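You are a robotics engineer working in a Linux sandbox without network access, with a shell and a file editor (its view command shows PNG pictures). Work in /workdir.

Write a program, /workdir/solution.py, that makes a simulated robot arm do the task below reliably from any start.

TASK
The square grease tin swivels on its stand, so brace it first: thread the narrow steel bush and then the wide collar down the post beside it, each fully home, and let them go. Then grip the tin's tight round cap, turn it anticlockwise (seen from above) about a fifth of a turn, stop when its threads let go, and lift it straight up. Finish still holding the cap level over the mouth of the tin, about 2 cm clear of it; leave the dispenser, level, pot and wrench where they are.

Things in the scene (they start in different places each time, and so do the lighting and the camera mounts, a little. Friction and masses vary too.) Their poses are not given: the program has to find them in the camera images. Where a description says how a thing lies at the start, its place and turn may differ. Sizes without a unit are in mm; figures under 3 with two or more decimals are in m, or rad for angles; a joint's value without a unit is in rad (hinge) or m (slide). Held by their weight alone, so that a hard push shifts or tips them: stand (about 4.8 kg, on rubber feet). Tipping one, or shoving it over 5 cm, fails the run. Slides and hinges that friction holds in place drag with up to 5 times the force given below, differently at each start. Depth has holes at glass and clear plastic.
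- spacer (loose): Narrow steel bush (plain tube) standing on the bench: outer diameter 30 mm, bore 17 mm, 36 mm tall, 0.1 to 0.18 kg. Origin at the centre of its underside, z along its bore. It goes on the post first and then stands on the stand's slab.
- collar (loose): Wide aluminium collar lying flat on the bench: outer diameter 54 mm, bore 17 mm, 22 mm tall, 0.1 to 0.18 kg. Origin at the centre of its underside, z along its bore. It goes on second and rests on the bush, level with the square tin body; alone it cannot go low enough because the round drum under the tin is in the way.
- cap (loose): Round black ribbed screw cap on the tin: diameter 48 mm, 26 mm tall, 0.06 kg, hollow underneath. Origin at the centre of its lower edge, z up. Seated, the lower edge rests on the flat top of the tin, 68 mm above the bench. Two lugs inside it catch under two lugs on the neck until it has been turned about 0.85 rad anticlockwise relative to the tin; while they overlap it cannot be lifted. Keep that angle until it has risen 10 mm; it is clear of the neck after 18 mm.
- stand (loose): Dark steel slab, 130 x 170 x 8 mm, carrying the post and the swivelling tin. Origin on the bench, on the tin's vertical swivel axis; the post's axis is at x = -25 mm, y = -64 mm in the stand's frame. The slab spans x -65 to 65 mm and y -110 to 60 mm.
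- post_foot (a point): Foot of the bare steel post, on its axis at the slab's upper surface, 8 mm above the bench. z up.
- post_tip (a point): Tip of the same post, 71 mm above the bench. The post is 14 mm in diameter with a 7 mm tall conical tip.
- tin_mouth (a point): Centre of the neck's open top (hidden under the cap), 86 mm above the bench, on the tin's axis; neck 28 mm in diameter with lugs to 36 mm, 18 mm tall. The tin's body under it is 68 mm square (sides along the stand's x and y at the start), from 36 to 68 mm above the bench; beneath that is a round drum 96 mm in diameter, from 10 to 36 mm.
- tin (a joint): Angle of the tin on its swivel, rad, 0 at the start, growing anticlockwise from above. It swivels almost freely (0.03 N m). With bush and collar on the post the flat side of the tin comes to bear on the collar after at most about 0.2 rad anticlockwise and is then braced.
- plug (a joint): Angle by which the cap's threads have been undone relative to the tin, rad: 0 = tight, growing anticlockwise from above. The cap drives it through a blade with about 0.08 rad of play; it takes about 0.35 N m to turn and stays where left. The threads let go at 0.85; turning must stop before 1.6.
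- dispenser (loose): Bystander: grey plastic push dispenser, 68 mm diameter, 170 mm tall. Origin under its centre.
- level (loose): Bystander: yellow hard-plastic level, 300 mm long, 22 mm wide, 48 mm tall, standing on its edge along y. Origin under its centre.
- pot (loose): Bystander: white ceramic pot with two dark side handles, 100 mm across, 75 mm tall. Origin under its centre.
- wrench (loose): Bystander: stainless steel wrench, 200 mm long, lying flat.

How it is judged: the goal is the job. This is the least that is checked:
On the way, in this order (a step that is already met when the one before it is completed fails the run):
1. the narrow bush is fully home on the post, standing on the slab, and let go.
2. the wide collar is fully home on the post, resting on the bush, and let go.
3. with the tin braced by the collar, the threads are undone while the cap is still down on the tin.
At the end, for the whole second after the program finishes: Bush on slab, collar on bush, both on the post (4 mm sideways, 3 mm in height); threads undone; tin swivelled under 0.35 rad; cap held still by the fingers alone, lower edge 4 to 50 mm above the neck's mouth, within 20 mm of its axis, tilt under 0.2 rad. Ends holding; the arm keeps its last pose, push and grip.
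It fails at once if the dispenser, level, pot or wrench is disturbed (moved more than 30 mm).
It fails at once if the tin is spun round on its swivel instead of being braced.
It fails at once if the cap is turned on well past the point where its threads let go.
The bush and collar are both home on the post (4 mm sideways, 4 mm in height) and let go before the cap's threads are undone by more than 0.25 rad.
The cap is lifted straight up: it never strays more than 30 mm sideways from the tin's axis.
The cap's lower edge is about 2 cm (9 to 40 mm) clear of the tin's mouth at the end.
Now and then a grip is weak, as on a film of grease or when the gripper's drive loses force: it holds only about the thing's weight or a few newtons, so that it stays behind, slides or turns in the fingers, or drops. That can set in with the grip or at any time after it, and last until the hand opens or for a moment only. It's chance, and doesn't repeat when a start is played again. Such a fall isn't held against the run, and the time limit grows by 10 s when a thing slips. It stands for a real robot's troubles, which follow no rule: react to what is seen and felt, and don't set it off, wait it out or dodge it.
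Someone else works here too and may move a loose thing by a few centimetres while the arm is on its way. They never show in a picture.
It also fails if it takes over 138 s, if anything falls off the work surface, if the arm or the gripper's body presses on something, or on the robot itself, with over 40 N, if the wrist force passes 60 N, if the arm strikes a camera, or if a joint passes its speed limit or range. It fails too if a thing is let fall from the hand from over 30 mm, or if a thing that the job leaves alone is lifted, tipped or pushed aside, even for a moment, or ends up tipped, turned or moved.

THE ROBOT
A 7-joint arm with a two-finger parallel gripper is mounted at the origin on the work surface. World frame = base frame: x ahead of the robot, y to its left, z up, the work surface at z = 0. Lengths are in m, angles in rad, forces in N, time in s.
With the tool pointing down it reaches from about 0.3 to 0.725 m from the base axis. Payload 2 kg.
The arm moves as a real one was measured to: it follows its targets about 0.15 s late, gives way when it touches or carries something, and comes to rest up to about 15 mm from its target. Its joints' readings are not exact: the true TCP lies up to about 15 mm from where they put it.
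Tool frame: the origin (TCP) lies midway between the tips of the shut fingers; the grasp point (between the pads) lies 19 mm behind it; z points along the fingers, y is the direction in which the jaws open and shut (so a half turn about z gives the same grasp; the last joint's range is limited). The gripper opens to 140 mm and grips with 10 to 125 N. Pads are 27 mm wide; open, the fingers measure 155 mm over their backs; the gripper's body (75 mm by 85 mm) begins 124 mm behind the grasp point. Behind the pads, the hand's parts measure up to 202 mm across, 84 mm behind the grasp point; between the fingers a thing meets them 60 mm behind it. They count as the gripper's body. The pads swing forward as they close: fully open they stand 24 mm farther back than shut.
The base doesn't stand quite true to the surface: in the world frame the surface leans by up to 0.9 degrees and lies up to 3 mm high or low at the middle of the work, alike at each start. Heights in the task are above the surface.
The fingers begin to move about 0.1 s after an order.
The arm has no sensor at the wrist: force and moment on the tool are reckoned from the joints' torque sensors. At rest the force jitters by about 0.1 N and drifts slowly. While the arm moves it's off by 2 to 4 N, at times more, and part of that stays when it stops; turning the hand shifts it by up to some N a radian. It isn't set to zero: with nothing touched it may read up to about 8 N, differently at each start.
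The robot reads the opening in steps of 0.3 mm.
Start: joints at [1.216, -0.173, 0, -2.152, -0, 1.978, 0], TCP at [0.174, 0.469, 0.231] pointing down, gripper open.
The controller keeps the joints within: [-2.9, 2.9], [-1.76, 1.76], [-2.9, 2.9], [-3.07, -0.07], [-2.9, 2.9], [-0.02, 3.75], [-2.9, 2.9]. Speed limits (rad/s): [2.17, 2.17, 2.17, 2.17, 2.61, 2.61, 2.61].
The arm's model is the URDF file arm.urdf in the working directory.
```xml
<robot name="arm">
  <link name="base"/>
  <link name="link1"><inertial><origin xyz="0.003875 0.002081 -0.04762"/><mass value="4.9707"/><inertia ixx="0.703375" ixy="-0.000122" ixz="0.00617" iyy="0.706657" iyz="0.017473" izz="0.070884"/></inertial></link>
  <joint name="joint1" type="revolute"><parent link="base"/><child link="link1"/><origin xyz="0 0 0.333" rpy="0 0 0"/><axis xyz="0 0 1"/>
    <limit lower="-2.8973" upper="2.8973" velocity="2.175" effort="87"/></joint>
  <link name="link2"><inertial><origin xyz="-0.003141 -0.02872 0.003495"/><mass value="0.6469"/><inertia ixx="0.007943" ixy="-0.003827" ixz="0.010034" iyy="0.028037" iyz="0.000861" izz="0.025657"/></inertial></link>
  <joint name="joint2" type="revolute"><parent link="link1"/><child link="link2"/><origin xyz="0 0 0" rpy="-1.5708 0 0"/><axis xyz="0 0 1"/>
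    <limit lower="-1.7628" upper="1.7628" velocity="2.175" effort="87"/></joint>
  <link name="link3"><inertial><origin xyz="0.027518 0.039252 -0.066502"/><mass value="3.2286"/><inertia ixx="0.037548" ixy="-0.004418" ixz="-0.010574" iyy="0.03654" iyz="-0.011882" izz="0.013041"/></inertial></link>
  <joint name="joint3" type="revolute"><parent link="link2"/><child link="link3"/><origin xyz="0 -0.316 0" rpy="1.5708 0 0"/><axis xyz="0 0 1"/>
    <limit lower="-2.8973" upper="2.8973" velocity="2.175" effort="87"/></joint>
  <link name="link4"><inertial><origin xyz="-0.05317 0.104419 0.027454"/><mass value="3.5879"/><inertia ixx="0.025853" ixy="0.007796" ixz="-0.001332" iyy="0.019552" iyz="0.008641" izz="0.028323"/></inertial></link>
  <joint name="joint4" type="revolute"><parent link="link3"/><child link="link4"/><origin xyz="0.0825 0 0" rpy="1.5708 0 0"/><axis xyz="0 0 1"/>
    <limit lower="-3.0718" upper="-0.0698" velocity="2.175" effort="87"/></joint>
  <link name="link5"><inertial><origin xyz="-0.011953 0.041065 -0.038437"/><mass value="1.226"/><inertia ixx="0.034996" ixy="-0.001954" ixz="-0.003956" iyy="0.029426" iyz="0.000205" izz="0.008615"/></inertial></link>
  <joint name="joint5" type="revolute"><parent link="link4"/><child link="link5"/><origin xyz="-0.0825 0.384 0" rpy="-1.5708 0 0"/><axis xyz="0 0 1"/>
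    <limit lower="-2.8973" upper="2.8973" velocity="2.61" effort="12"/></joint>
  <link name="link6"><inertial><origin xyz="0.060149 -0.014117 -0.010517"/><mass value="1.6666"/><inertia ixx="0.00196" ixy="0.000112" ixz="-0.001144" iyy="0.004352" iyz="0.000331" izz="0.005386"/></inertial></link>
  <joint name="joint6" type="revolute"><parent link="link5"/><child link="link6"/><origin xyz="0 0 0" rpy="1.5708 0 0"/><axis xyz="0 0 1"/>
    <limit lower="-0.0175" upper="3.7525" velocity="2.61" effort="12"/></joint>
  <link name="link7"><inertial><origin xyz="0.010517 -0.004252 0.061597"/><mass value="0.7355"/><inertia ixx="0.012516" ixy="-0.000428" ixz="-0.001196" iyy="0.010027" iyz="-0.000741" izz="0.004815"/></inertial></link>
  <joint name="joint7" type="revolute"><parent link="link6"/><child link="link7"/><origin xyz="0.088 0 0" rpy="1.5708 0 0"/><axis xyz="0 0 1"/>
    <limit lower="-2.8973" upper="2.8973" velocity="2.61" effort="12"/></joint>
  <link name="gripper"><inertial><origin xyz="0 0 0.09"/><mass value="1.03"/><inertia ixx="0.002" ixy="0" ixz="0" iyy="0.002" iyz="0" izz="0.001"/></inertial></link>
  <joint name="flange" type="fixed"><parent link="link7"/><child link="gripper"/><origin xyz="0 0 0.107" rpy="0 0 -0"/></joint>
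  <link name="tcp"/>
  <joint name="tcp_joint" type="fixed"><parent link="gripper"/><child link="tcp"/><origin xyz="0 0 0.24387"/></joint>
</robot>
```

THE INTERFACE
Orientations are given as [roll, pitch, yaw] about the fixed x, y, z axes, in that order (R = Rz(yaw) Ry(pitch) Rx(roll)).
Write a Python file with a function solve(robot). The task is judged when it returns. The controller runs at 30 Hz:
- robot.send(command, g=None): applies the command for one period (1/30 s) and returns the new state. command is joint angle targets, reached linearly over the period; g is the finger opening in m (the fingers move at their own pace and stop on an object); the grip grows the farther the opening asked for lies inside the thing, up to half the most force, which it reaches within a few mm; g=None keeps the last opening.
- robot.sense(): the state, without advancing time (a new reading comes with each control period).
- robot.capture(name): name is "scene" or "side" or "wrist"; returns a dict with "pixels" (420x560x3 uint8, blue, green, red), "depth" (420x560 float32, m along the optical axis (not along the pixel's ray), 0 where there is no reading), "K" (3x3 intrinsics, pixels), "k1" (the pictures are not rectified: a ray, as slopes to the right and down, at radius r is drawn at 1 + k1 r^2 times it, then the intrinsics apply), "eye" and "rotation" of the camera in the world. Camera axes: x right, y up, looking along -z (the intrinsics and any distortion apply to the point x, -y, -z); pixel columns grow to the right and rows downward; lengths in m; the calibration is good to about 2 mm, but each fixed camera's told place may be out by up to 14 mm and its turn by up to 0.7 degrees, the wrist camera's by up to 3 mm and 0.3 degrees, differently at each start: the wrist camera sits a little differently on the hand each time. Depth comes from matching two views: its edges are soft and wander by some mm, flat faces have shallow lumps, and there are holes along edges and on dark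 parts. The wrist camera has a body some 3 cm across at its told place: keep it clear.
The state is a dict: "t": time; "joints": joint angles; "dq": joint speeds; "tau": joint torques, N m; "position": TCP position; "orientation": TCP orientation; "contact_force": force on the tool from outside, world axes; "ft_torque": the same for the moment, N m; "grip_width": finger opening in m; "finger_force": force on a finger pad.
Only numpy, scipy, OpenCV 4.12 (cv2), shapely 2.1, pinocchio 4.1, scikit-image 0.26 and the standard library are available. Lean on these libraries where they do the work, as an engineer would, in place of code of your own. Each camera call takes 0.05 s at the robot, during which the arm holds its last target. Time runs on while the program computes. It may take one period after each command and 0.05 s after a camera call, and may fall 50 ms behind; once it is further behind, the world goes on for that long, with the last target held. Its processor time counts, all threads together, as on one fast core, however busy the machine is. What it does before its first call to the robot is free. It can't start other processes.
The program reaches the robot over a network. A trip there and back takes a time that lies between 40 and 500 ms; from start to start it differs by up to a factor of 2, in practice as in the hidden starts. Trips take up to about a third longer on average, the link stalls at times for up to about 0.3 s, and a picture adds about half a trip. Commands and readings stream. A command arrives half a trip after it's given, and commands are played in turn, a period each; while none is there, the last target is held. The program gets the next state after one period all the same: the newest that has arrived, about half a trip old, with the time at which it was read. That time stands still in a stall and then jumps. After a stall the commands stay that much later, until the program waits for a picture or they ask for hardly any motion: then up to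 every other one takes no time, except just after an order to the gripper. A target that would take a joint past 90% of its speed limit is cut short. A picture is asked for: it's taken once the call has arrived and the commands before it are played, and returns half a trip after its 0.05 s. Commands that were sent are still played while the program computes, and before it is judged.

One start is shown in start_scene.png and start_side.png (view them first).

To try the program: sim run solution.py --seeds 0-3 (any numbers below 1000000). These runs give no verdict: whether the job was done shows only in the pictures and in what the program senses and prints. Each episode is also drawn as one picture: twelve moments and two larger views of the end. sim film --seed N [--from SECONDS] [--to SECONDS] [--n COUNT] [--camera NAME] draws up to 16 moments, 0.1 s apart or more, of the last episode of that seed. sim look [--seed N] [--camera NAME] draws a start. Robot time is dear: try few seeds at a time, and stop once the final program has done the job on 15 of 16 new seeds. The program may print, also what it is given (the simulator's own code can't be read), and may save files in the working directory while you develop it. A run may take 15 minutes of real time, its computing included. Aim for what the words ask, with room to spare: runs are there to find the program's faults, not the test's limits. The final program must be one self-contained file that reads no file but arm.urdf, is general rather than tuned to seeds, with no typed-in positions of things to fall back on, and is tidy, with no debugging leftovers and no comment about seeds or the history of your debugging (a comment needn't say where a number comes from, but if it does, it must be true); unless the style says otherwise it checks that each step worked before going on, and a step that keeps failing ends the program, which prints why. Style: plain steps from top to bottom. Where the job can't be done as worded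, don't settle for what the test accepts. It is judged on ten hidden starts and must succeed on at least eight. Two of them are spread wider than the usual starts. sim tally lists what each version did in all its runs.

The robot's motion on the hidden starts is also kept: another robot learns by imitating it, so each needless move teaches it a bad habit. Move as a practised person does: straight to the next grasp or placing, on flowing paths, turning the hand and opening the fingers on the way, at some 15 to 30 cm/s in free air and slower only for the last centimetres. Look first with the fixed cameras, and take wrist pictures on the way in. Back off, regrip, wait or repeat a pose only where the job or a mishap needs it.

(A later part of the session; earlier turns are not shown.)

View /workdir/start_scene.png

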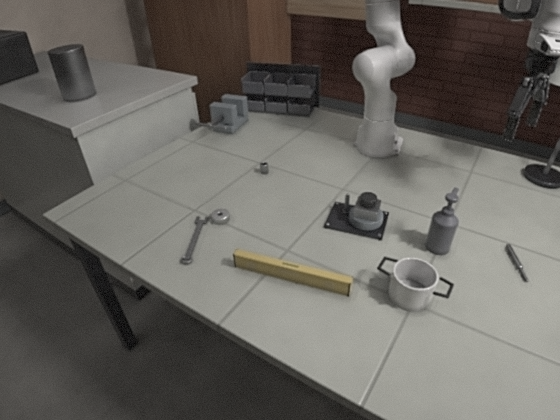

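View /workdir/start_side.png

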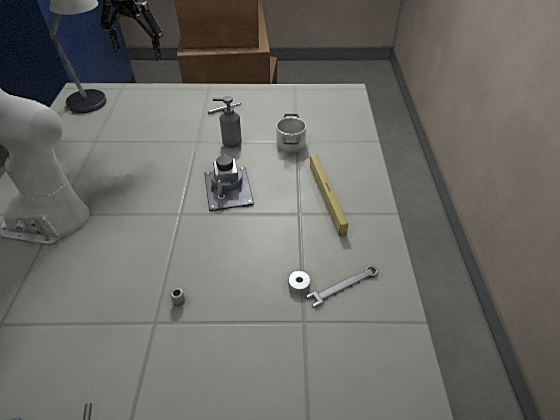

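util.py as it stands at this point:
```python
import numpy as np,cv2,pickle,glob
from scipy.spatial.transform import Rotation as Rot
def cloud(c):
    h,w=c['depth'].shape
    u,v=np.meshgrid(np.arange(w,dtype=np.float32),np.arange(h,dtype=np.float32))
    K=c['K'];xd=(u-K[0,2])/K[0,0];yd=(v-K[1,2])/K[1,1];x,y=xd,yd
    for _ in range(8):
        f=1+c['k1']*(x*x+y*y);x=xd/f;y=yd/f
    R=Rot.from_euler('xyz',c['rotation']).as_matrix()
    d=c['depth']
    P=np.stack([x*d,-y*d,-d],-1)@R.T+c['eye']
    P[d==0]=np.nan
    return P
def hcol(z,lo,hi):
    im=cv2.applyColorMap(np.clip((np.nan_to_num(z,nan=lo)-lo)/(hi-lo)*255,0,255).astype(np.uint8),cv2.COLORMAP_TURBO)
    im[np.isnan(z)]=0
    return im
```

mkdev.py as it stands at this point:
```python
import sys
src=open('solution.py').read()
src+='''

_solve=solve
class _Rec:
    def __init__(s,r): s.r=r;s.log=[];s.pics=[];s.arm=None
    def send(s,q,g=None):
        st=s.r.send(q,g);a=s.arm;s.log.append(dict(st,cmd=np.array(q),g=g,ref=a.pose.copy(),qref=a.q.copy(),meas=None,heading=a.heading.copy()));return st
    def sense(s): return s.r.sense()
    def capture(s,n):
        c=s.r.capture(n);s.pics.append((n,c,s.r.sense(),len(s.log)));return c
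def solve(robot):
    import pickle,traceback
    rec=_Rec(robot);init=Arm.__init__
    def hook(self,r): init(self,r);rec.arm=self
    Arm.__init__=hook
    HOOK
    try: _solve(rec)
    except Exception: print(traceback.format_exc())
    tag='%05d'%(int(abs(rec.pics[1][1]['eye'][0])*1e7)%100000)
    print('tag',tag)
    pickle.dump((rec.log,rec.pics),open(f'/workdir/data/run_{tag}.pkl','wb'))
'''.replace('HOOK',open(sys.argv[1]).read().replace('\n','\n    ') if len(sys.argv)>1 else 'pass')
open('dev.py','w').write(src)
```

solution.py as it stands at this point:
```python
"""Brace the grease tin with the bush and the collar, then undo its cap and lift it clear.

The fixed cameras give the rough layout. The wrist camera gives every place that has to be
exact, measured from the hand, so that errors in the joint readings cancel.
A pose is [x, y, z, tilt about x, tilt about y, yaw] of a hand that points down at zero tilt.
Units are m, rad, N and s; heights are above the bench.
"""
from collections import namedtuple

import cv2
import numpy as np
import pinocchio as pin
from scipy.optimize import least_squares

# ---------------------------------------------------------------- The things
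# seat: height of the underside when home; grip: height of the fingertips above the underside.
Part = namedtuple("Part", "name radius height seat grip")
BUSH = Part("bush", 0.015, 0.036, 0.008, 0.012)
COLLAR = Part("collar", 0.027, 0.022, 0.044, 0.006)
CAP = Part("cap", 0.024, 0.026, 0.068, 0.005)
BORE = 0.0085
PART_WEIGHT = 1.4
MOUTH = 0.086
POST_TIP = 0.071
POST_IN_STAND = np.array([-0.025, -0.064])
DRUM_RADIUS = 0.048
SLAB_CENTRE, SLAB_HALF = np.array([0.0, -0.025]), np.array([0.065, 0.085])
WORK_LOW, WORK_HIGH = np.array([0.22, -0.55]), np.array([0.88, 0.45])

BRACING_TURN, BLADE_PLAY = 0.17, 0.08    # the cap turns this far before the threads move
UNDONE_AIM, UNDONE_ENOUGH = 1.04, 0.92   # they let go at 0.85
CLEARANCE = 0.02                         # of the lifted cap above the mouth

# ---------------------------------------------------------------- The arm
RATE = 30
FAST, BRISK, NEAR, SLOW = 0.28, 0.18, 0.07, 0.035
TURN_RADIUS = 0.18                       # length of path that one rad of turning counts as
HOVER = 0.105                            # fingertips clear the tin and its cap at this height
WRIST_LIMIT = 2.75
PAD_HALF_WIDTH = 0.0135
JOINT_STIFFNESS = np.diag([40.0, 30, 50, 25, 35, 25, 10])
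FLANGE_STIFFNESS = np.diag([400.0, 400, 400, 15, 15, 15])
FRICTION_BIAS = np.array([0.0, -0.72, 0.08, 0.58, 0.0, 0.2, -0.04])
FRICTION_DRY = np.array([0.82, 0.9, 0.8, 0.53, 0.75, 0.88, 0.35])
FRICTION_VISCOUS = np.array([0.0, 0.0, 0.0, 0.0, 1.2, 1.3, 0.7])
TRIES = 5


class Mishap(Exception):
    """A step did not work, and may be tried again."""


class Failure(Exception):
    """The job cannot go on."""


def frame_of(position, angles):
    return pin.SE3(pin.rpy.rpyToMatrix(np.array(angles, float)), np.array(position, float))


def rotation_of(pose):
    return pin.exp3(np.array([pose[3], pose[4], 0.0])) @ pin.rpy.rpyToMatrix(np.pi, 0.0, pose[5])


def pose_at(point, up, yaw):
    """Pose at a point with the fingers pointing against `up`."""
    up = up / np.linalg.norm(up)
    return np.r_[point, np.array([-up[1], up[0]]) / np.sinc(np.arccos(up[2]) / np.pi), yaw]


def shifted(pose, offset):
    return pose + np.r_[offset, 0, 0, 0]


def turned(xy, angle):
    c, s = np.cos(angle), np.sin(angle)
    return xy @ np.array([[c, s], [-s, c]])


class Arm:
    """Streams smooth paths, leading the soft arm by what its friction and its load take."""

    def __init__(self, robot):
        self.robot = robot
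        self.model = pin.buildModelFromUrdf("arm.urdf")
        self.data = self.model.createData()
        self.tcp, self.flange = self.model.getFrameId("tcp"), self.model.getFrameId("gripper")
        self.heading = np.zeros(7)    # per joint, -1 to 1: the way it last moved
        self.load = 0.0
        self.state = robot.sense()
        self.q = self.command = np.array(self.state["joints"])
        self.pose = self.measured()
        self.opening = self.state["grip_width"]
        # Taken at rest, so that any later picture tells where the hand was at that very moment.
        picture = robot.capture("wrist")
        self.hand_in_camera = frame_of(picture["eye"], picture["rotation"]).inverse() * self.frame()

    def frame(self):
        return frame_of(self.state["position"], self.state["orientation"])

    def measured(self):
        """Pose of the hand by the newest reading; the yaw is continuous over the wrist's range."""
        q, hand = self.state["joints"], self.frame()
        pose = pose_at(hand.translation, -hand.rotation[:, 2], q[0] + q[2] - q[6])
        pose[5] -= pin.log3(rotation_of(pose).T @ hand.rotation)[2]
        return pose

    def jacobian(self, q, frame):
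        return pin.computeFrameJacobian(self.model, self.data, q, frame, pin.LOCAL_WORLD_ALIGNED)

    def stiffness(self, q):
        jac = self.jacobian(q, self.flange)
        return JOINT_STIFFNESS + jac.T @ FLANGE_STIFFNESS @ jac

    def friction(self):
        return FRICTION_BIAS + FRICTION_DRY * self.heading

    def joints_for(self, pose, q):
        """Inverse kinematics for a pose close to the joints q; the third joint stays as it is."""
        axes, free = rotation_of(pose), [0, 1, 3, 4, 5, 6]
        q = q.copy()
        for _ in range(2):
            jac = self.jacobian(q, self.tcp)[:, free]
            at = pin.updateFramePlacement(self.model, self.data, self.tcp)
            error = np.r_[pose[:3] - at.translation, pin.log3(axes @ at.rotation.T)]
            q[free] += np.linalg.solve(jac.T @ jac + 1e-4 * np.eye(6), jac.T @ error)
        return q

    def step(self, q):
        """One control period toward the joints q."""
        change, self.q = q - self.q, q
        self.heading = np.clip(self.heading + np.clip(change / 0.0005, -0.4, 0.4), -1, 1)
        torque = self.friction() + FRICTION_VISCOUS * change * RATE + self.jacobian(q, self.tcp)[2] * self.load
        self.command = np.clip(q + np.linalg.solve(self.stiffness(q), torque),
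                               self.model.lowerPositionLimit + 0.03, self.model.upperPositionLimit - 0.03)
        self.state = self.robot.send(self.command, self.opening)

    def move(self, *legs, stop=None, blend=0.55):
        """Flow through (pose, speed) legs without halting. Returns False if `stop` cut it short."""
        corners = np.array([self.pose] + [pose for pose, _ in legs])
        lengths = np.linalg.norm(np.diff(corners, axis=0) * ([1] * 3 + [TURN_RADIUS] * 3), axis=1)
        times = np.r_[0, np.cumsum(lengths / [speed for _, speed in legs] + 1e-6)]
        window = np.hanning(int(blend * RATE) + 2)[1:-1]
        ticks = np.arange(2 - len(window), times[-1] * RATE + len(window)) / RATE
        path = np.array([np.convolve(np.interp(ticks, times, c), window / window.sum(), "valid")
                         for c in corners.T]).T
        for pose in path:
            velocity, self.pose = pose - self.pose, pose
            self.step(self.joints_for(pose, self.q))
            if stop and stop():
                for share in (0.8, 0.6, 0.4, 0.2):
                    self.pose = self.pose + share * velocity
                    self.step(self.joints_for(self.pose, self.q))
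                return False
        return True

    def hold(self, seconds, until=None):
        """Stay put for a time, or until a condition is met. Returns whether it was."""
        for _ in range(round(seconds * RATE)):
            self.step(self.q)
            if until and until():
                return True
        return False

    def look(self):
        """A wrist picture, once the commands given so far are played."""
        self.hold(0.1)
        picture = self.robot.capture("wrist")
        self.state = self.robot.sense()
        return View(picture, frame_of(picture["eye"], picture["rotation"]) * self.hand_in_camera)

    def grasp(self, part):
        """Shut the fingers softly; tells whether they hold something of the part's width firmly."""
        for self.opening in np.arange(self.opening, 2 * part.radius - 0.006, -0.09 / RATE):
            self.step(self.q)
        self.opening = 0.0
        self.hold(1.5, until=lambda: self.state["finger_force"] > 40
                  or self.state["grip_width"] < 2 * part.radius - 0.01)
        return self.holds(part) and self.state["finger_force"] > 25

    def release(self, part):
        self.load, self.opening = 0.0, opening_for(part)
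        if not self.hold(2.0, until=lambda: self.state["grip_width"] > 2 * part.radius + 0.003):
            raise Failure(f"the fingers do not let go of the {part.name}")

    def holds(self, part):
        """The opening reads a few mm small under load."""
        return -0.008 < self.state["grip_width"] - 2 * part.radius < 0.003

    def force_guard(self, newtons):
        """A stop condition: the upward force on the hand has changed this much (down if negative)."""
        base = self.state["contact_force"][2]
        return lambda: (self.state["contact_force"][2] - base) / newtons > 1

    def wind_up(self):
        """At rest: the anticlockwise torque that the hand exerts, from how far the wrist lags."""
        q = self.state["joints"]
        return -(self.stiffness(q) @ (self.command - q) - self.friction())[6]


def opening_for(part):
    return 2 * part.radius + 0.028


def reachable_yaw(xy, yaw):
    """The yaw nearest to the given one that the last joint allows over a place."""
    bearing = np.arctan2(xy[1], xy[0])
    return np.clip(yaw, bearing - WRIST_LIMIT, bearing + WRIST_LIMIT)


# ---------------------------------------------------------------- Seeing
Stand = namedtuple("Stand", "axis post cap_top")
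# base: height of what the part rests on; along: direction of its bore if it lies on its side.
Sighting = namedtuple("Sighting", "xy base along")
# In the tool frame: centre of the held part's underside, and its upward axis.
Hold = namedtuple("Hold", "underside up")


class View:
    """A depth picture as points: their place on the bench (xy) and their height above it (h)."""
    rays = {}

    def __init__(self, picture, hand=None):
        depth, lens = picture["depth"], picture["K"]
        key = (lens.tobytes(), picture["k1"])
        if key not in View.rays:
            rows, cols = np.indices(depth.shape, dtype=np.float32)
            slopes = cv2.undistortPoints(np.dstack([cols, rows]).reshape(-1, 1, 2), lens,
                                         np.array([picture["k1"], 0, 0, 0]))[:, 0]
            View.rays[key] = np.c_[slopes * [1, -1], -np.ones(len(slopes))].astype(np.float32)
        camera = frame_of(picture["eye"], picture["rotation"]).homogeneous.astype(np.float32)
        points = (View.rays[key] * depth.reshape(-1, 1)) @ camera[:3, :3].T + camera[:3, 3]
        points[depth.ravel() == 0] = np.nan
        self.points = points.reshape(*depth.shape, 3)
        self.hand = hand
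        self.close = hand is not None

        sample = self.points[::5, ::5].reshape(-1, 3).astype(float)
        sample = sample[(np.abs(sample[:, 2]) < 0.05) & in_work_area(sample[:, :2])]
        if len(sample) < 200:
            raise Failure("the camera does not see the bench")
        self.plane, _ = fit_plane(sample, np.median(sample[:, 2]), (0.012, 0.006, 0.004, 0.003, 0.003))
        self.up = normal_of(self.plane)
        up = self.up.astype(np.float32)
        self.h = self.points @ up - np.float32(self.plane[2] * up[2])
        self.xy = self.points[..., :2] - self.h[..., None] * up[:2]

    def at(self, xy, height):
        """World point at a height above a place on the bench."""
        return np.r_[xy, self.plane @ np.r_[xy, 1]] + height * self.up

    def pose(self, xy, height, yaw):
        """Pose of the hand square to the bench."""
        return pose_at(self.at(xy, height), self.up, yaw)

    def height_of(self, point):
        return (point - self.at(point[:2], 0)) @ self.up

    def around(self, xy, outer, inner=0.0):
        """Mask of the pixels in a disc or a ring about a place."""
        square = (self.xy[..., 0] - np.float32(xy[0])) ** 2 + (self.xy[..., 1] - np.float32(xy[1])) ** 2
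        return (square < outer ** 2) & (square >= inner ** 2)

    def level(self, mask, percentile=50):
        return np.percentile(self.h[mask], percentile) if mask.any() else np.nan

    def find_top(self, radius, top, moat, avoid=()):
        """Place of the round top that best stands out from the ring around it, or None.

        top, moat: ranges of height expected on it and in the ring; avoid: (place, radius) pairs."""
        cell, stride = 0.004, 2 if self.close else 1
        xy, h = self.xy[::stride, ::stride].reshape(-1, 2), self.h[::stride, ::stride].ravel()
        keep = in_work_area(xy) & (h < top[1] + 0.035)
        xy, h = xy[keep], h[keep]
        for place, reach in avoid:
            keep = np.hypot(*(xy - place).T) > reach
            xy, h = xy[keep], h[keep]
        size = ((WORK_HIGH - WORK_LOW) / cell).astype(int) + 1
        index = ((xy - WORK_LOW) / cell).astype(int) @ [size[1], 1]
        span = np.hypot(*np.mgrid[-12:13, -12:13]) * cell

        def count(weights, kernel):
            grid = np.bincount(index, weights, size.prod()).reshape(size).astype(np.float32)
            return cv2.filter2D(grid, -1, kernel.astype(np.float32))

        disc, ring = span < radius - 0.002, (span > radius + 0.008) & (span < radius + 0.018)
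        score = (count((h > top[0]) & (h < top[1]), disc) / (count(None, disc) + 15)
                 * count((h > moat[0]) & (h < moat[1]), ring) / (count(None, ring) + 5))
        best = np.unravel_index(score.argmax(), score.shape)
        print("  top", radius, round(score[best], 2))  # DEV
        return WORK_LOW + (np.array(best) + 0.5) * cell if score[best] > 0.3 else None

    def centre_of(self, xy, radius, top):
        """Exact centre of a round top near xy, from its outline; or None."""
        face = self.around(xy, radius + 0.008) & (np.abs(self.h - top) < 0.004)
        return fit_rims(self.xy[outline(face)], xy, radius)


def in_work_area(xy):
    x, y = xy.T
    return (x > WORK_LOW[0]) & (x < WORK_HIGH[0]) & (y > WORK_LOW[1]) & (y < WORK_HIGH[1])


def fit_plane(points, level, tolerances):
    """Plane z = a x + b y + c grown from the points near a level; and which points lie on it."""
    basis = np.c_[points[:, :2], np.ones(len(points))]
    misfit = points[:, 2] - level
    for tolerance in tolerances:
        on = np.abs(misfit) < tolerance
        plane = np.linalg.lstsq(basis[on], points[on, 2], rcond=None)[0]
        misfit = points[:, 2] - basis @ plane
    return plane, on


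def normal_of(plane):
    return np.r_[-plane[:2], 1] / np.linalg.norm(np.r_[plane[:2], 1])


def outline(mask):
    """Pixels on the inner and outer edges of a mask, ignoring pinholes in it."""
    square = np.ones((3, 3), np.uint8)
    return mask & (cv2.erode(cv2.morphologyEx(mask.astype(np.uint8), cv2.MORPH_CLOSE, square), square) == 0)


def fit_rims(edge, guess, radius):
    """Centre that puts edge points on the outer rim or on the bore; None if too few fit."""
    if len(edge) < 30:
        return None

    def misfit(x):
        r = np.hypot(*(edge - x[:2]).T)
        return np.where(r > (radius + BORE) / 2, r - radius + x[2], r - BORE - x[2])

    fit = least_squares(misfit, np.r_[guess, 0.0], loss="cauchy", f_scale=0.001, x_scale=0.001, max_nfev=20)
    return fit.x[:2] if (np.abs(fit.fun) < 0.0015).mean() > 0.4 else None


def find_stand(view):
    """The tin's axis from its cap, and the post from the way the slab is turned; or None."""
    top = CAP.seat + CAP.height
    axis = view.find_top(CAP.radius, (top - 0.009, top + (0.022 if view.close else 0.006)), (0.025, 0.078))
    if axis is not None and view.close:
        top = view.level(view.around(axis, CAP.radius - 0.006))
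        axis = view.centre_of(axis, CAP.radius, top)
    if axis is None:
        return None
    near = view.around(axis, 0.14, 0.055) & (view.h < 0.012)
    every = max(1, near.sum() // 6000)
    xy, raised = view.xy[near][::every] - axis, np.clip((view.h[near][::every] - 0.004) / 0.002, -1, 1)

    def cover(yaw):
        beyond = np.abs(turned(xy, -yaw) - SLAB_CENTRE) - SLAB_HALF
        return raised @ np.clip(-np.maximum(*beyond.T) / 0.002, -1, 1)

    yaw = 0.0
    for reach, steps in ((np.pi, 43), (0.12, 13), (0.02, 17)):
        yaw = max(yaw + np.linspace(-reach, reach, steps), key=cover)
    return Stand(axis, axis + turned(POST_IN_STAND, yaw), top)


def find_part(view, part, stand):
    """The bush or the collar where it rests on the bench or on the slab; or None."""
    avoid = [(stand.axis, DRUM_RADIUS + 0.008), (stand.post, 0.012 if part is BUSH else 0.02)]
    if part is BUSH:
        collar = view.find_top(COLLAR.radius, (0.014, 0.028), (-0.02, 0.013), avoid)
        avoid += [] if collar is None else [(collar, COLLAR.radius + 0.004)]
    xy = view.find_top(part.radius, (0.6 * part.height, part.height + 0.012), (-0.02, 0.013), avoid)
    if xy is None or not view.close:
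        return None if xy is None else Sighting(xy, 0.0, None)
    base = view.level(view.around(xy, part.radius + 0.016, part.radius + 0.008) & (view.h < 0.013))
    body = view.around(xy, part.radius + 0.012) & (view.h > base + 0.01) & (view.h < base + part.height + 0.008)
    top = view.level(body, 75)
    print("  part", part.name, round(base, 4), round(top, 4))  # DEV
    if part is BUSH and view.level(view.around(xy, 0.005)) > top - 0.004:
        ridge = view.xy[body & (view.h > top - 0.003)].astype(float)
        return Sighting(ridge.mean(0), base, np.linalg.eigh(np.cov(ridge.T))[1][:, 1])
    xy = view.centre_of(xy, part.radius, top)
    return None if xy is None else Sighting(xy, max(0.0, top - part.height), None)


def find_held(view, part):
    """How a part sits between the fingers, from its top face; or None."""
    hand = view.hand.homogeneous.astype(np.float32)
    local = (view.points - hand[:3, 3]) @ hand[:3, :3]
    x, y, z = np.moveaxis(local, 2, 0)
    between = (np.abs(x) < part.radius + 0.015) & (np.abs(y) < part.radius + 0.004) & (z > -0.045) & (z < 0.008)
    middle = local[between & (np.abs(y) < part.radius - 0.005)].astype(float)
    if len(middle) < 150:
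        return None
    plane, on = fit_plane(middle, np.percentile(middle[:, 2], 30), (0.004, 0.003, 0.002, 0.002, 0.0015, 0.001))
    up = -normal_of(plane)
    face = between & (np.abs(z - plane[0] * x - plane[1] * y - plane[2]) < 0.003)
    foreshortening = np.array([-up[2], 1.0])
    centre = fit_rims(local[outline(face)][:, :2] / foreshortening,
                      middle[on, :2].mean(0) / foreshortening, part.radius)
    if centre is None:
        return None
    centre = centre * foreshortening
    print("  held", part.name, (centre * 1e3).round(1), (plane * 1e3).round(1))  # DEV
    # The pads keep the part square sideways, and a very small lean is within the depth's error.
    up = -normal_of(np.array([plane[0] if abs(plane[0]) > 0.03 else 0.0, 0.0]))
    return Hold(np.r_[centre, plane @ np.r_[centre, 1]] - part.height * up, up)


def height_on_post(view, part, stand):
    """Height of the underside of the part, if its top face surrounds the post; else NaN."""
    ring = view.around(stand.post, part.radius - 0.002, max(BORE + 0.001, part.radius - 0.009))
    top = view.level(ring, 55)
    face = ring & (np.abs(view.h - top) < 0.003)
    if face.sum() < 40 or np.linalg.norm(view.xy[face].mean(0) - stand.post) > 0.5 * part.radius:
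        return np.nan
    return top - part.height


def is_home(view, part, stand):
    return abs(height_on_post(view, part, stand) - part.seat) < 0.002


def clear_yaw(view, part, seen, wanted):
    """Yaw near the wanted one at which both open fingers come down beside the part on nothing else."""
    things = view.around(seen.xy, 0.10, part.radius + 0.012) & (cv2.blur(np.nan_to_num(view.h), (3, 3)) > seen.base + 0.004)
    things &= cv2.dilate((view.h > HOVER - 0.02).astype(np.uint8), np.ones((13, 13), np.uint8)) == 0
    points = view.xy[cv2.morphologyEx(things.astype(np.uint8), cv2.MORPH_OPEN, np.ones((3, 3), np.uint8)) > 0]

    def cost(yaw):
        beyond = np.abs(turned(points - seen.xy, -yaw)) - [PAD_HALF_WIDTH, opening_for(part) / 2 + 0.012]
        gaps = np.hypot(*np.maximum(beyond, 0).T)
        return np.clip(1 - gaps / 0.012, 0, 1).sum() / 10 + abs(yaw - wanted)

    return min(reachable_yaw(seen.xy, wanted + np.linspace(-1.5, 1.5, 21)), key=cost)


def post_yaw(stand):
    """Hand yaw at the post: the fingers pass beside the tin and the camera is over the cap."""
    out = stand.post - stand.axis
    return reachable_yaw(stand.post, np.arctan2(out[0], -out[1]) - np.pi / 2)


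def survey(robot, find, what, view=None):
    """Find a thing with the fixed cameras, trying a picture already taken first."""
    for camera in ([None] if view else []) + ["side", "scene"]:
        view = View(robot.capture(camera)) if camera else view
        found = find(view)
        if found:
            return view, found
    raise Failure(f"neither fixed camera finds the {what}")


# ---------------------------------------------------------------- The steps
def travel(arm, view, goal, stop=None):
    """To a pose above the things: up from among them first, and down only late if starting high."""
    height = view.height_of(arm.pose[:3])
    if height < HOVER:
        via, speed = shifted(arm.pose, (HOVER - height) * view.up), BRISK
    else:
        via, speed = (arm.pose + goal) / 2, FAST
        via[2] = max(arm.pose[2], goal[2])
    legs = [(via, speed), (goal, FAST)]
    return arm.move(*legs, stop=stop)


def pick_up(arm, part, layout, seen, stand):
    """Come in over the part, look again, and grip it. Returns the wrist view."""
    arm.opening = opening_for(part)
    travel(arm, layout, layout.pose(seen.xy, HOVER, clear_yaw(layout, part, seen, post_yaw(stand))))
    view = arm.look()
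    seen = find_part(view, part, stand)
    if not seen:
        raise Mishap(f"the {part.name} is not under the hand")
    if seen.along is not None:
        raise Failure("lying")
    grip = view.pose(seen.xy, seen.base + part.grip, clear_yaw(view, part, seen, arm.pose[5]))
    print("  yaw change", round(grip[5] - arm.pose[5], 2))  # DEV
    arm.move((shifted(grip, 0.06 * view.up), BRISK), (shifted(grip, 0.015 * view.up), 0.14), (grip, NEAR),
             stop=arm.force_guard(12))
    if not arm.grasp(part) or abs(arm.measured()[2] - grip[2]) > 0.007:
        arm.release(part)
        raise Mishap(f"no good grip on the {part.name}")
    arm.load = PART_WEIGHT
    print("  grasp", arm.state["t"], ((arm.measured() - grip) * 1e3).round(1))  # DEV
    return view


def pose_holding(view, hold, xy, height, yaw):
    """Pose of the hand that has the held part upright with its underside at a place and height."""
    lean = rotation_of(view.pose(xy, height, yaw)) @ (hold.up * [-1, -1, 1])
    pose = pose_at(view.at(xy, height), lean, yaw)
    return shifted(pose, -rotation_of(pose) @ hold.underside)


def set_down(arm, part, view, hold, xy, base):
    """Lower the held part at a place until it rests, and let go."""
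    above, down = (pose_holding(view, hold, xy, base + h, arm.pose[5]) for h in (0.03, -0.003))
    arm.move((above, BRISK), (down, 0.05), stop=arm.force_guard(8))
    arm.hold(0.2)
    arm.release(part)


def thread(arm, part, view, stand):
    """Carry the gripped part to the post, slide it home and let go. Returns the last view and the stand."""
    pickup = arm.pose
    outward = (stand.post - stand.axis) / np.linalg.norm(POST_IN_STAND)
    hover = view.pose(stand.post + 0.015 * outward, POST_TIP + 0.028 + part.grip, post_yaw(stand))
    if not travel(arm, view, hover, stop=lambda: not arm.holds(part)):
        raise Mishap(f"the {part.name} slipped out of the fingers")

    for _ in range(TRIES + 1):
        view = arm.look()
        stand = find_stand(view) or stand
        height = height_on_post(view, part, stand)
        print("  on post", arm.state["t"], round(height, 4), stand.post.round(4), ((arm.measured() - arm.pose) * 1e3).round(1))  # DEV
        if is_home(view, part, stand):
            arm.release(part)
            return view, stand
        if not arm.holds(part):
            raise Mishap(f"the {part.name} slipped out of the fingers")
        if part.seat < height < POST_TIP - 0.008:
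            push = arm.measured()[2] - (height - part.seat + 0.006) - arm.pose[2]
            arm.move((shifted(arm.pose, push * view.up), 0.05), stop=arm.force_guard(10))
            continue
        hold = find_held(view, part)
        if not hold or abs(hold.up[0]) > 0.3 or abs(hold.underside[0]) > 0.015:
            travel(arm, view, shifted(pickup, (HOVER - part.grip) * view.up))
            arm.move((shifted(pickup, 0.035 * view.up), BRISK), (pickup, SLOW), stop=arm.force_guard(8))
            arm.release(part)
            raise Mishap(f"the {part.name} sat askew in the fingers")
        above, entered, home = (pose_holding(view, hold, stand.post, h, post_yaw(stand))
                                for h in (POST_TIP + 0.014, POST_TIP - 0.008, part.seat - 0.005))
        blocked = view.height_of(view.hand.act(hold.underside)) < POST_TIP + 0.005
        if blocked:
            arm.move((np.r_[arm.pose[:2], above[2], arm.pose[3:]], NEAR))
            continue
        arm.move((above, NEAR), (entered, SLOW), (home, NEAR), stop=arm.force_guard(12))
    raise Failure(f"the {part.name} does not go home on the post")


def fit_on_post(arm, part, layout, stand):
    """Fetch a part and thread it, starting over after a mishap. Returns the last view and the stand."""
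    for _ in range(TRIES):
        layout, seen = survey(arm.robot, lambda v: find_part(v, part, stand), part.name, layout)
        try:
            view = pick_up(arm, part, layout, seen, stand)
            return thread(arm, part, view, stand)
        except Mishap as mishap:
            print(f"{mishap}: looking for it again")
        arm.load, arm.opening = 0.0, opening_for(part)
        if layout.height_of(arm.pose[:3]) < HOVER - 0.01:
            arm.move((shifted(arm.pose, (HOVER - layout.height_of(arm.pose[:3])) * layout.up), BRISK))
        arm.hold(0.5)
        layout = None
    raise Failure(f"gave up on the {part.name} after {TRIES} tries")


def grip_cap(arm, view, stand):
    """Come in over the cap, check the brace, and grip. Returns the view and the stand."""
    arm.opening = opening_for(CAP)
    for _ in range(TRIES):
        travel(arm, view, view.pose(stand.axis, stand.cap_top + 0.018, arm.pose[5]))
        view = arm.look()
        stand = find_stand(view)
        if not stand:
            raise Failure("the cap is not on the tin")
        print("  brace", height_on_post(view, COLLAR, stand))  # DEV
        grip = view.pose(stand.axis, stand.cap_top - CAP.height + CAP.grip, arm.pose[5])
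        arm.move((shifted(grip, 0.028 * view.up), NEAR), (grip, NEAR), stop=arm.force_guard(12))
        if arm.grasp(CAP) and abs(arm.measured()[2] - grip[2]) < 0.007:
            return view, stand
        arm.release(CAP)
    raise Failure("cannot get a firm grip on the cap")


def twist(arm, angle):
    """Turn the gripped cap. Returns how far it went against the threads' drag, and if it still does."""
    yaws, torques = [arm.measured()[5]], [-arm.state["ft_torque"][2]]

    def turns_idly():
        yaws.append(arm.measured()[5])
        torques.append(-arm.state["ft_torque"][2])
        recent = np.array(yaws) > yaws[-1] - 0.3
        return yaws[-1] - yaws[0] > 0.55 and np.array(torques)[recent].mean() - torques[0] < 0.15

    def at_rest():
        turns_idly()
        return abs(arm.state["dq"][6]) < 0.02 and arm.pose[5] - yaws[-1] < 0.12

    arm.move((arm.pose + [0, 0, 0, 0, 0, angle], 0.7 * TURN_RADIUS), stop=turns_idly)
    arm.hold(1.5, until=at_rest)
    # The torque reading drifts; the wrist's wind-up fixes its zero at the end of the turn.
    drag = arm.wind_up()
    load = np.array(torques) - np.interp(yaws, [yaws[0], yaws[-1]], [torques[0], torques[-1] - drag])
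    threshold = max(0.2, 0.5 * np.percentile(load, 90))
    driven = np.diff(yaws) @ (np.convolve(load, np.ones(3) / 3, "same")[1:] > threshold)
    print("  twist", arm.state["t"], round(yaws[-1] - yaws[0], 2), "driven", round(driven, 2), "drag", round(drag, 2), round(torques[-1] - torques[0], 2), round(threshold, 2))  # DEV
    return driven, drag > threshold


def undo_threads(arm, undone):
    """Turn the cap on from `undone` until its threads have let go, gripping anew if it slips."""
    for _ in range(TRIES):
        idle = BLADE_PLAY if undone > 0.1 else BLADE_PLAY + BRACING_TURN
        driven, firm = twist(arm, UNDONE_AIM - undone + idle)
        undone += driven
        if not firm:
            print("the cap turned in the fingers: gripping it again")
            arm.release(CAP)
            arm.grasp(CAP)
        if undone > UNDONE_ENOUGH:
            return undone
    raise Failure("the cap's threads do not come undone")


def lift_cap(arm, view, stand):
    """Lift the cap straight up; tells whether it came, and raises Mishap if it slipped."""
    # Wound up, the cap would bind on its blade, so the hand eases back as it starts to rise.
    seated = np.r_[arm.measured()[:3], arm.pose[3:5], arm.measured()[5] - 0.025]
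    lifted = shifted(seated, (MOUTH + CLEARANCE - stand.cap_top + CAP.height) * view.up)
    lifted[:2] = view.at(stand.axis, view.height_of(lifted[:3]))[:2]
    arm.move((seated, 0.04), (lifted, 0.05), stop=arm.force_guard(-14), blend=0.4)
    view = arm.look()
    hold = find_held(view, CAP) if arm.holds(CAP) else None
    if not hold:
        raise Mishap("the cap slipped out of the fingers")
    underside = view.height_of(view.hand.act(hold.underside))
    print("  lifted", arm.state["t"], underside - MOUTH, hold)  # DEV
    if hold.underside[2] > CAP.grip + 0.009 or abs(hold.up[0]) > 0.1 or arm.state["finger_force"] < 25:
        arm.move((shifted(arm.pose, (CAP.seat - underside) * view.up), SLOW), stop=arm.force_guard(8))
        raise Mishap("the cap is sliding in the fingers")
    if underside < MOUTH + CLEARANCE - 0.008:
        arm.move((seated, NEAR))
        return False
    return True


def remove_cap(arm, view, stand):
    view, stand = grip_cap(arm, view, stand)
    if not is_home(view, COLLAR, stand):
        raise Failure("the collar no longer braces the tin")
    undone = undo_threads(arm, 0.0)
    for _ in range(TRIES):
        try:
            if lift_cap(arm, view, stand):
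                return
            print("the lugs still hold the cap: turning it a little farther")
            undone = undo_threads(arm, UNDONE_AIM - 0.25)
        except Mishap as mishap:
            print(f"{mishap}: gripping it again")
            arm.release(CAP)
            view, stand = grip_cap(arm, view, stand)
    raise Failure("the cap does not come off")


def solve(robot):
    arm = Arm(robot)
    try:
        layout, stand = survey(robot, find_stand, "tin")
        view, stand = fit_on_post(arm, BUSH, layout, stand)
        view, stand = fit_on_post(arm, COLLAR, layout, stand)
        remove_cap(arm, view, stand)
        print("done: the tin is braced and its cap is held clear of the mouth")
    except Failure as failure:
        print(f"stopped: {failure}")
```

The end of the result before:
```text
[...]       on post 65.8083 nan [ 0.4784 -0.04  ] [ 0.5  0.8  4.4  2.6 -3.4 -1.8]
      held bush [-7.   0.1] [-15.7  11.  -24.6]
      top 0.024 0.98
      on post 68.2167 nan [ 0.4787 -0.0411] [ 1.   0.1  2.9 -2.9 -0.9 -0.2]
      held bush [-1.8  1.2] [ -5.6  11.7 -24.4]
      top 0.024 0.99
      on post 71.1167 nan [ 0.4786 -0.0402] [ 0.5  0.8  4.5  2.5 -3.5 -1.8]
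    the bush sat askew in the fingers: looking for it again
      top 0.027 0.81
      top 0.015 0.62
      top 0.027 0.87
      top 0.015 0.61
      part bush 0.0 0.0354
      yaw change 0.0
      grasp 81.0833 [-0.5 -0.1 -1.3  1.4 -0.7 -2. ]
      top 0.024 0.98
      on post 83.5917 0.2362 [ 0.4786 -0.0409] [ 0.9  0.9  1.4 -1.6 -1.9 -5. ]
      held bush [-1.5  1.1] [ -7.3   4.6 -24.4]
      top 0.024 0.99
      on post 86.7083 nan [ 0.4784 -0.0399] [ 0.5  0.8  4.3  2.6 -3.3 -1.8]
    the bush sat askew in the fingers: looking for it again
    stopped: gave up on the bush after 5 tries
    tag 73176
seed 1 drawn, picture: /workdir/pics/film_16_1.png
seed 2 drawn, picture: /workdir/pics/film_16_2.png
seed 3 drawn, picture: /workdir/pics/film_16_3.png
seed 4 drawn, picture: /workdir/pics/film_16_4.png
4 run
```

```bash
cd /workdir; python3 - <<'E'
s=open('solution.py').read()
a=s.index('    ring = view.around(stand.post, part.radius - 0.002');b=s.index('def is_home')
s=s[:a]+'''    ring = view.around(stand.post, part.radius - 0.002, max(BORE, part.radius - 0.009))
    ring &= (view.h > part.seat + part.height - 0.006) & (view.h < POST_TIP + part.height)
    xy, h = view.xy[ring] - stand.post, view.h[ring]
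    counts, edges = np.histogram(h, np.arange(0, 0.12, 0.001))
    face = np.abs(h - edges[np.convolve(counts, np.ones(3), "same").argmax()] - 0.0005) < 0.002
    # The post hides part of the face, but a third of the way round must be seen.
    sectors = np.histogram(np.arctan2(*xy[face].T), 12, (-np.pi, np.pi))[0]
    return np.median(h[face]) - part.height if (sectors > 4).sum() >= 5 else np.nan


'''.replace("but a third of the way round","but most of one side")+s[b:]
open('solution.py','w').write(s)
E
cat > t5.py <<'E'
from util import *
import solution as S,sys,io,contextlib,time
for tag in sys.argv[1:]:
    log,pics=pickle.load(open(f'data/run_{tag}.pkl','rb'))
    n,c,s,i=pics[0];mount=S.frame_of(c['eye'],c['rotation']).inverse()*S.frame_of(s['position'],s['orientation'])
    for n,c,s,i in pics[1:]:
        if n!='wrist': continue
        with contextlib.redirect_stdout(io.StringIO()):
            v=S.View(c,S.frame_of(c['eye'],c['rotation'])*mount);st=S.find_stand(v)
        if st:
            ring=v.around(st.post,.013,.0085)&(abs(v.h-.0435)<.002)
            print(tag,round(s['position'][2],3),round(s['grip_width'],3),'%.4f %.4f'%(S.height_on_post(v,S.BUSH,st),S.height_on_post(v,S.COLLAR,st)),np.histogram(np.arctan2(*(v.xy[ring]-st.post).T),12,(-np.pi,np.pi))[0])
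E
python3 t5.py 20237 05572 15793 73176 22029 | awk '$2<0.04 || !/nan nan/ || /22029/'
```

```text
20237 0.023 0.027 0.0079 nan [ 0  4 36 67 72 69 77 68 54 54 40  1]
20237 0.102 0.027 0.0694 nan [0 0 0 0 0 0 0 0 0 0 0 0]
20237 0.022 0.027 0.0079 nan [ 0  1 46 54 74 75 75 71 68 61 50  1]
20237 0.102 0.027 0.0691 nan [0 0 1 0 0 0 0 0 0 0 0 0]
20237 0.023 0.027 0.0079 nan [ 0  6 48 68 70 71 70 67 60 55 44  1]
20237 0.023 0.027 0.0079 nan [ 0  4 52 57 68 73 74 66 57 55 40  0]
20237 0.102 0.027 0.0694 nan [0 0 0 1 0 0 0 0 0 0 0 0]
20237 0.023 0.027 0.0079 nan [ 0 10 58 63 70 72 72 74 56 48 40  1]
20237 0.023 0.027 0.0078 nan [ 0  1 54 61 70 72 74 67 58 50 39  1]
20237 0.023 0.027 0.0079 nan [ 0  7 55 62 68 74 74 70 50 52 40  2]
20237 0.023 0.027 0.0079 nan [ 0  2 51 63 71 73 72 70 55 57 46  2]
20237 0.102 0.027 0.0691 nan [0 0 0 1 0 0 0 0 0 1 0 0]
20237 0.023 0.027 0.0079 nan [ 0  5 52 64 68 75 66 68 53 50 39  1]
05572 0.021 0.027 0.0081 nan [ 3  0  3 42 45 69 72 63 58 44 45 44]
05572 0.02 0.027 0.0082 nan [ 0  0  2 38 47 63 73 66 60 57 47 44]
05572 0.02 0.026 0.0082 nan [ 3  0  3 41 42 71 70 64 60 54 43 49]
05572 0.021 0.027 0.0082 nan [ 2  0  3 41 49 73 73 66 59 50 45 42]
05572 0.1 0.027 0.0692 nan [0 0 0 0 1 0 0 0 0 0 1 0]
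05572 0.021 0.027 0.0082 nan [ 3  0  0 42 53 67 71 67 65 59 52 47]
05572 0.02 0.027 0.0082 nan [ 1  0  1 42 50 69 70 67 64 53 51 41]
05572 0.02 0.027 0.0081 nan [ 0  0  4 41 48 72 73 67 59 50 46 40]
15793 0.024 0.026 0.0079 nan [ 0  0 35 48 61 69 73 72 61 60 61 12]
15793 0.103 0.026 0.0678 nan [0 0 0 1 0 0 0 0 0 1 0 0]
15793 0.024 0.026 0.0079 nan [ 0  0 35 47 65 71 72 72 64 54 64 16]
15793 0.104 0.026 0.0676 nan [0 0 0 0 0 0 0 0 0 0 0 0]
15793 0.024 0.026 0.0078 nan [ 0  0 35 44 62 73 70 71 61 60 65 21]
73176 0.019 0.026 0.0081 nan [ 1  0  3 48 62 64 67 71 59 61 56 41]
73176 0.02 0.026 0.0081 nan [ 3  0  2 48 58 67 67 66 64 63 59 50]
73176 0.019 0.026 0.0081 nan [ 0  0  2 40 58 64 66 69 66 57 55 47]
73176 0.099 0.026 0.0674 nan [0 0 0 3 0 0 0 0 0 0 0 0]
73176 0.019 0.026 0.0080 nan [ 0  0  4 47 53 64 74 68 60 54 52 44]
73176 0.019 0.026 0.0081 nan [ 1  0  5 48 53 68 70 68 57 52 56 43]
73176 0.099 0.026 0.0687 nan [0 0 0 0 0 0 0 0 0 2 0 0]
73176 0.019 0.026 0.0081 nan [ 2  0  1 43 57 66 66 65 60 55 59 54]
73176 0.019 0.026 0.0081 nan [ 0  0  4 46 58 69 72 65 59 56 55 43]
22029 0.115 0.027 nan nan [2 1 0 0 0 0 0 0 0 0 1 1]
22029 0.019 0.058 0.0080 nan [ 0  0  7 57 68 72 73 69 67 52 55 37]
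22029 0.112 0.05 0.0080 nan [ 0  0  0  0 19 31 36 35 25 23  0  0]
22029 0.049 0.082 0.0301 0.0441 [0 0 0 0 0 0 0 0 0 0 0 0]
```

```bash
cd /workdir; python3 mkdev.py; sim run dev.py --seeds 1,4 | grep -v "  top"
```

```text
seed 1: ran (47.08 s, 0.22 s of it while the program computed)
  peaks (forces smoothed over 0.04 s; joint_speed as a share of its limit): {'wrist_N': 25.57, 'joint_speed': 0.3}
  printed:
      part bush 0.0 0.0352
      yaw change 0.0
      grasp 8.6167 [-0.  -1.2 -0.9 -2.8 -2.2 -1.5]
    the bush slipped out of the fingers: looking for it again
      part bush 1e-04 0.0352
      yaw change 0.0
      grasp 15.1333 [ 0.4 -0.1  0.1 -0.3 -3.4 -1.1]
      on post 18.3833 nan [0.6465 0.0575] [ 0.3  1.1  1.5  0.6 -2.7 -5.3]
      held bush [-1.5  3.1] [  2.3   0.7 -22.6]
      on post 21.375 0.0079 [0.6461 0.0589] [ 0.2  1.   4.   2.8 -3.  -2.1]
      part collar -1e-04 0.0223
      yaw change 0.0
      grasp 27.5167 [ 0.2 -0.3 -0.5 -1.5 -3.2 -0.9]
      on post 30.725 nan [0.6464 0.0576] [-0.5  1.9  1.6  2.8  1.  -5.6]
      held collar [-1.8  3. ] [  1.1  -2.2 -15.3]
      on post 33.2 0.0439 [0.646  0.0585] [ 0.6  0.5  4.5  0.7 -3.7 -0.9]
      brace 0.043881588
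      twist 41.2833 1.25 driven 0.89 drag 1.18 0.8 0.63
      twist 42.9167 0.24 driven 0.16 drag 1.14 0.09 0.56
      held cap [-1.8  3. ] [ -0.2  -2.6 -21. ]
      lifted 45.4917 0.025655654975650977 Hold(underside=array([-0.00183352,  0.00299965,  0.00496384]), up=array([ 0.,  0., -1.]))
    done: the tin is braced and its cap is held clear of the mouth
    tag 20237
seed 4: ran (37.02 s, 0.23 s of it while the program computed)
  peaks (forces smoothed over 0.04 s; joint_speed as a share of its limit): {'wrist_N': 22.96, 'joint_speed': 0.3}
  printed:
      part bush 0.0 0.0353
      yaw change 0.0
      grasp 8.2417 [-0.7 -0.3 -1.3  1.3 -0.3 -2.2]
      on post 10.65 nan [ 0.4786 -0.0409] [ 0.4  1.3  1.6 -1.5 -0.9 -4.5]
      held bush [-1.7  1. ] [ -6.   12.9 -24.4]
      on post 13.7917 0.0081 [ 0.4785 -0.0402] [ 0.5  0.8  4.4  2.6 -3.4 -1.8]
      part collar -0.0 0.0223
      yaw change 0.0
      grasp 18.9583 [-0.2 -0.3 -0.8  0.1 -1.3 -1.7]
      on post 21.3917 nan [ 0.4785 -0.0411] [-0.3  2.7  1.3  0.9  1.5 -3.6]
      held collar [-2.6  1. ] [ -2.7   1.4 -16.2]
      on post 24.0167 0.0443 [ 0.4787 -0.0407] [ 0.8  0.2  5.   0.8 -3.5 -2.2]
      brace 0.044203
      twist 31.6083 1.26 driven 0.88 drag 0.98 0.88 0.56
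      twist 33.1917 0.25 driven 0.16 drag 0.97 0.07 0.47
      held cap [-1.1  1. ] [ -3.3   1.8 -21.5]
      lifted 35.4667 0.022915154852897968 Hold(underside=array([-0.00113106,  0.00102444,  0.00445662]), up=array([ 0.,  0., -1.]))
    done: the tin is braced and its cap is held clear of the mouth
    tag 73176
seed 1 drawn, picture: /workdir/pics/film_18_1.png
seed 4 drawn, picture: /workdir/pics/film_18_4.png
2 run
```

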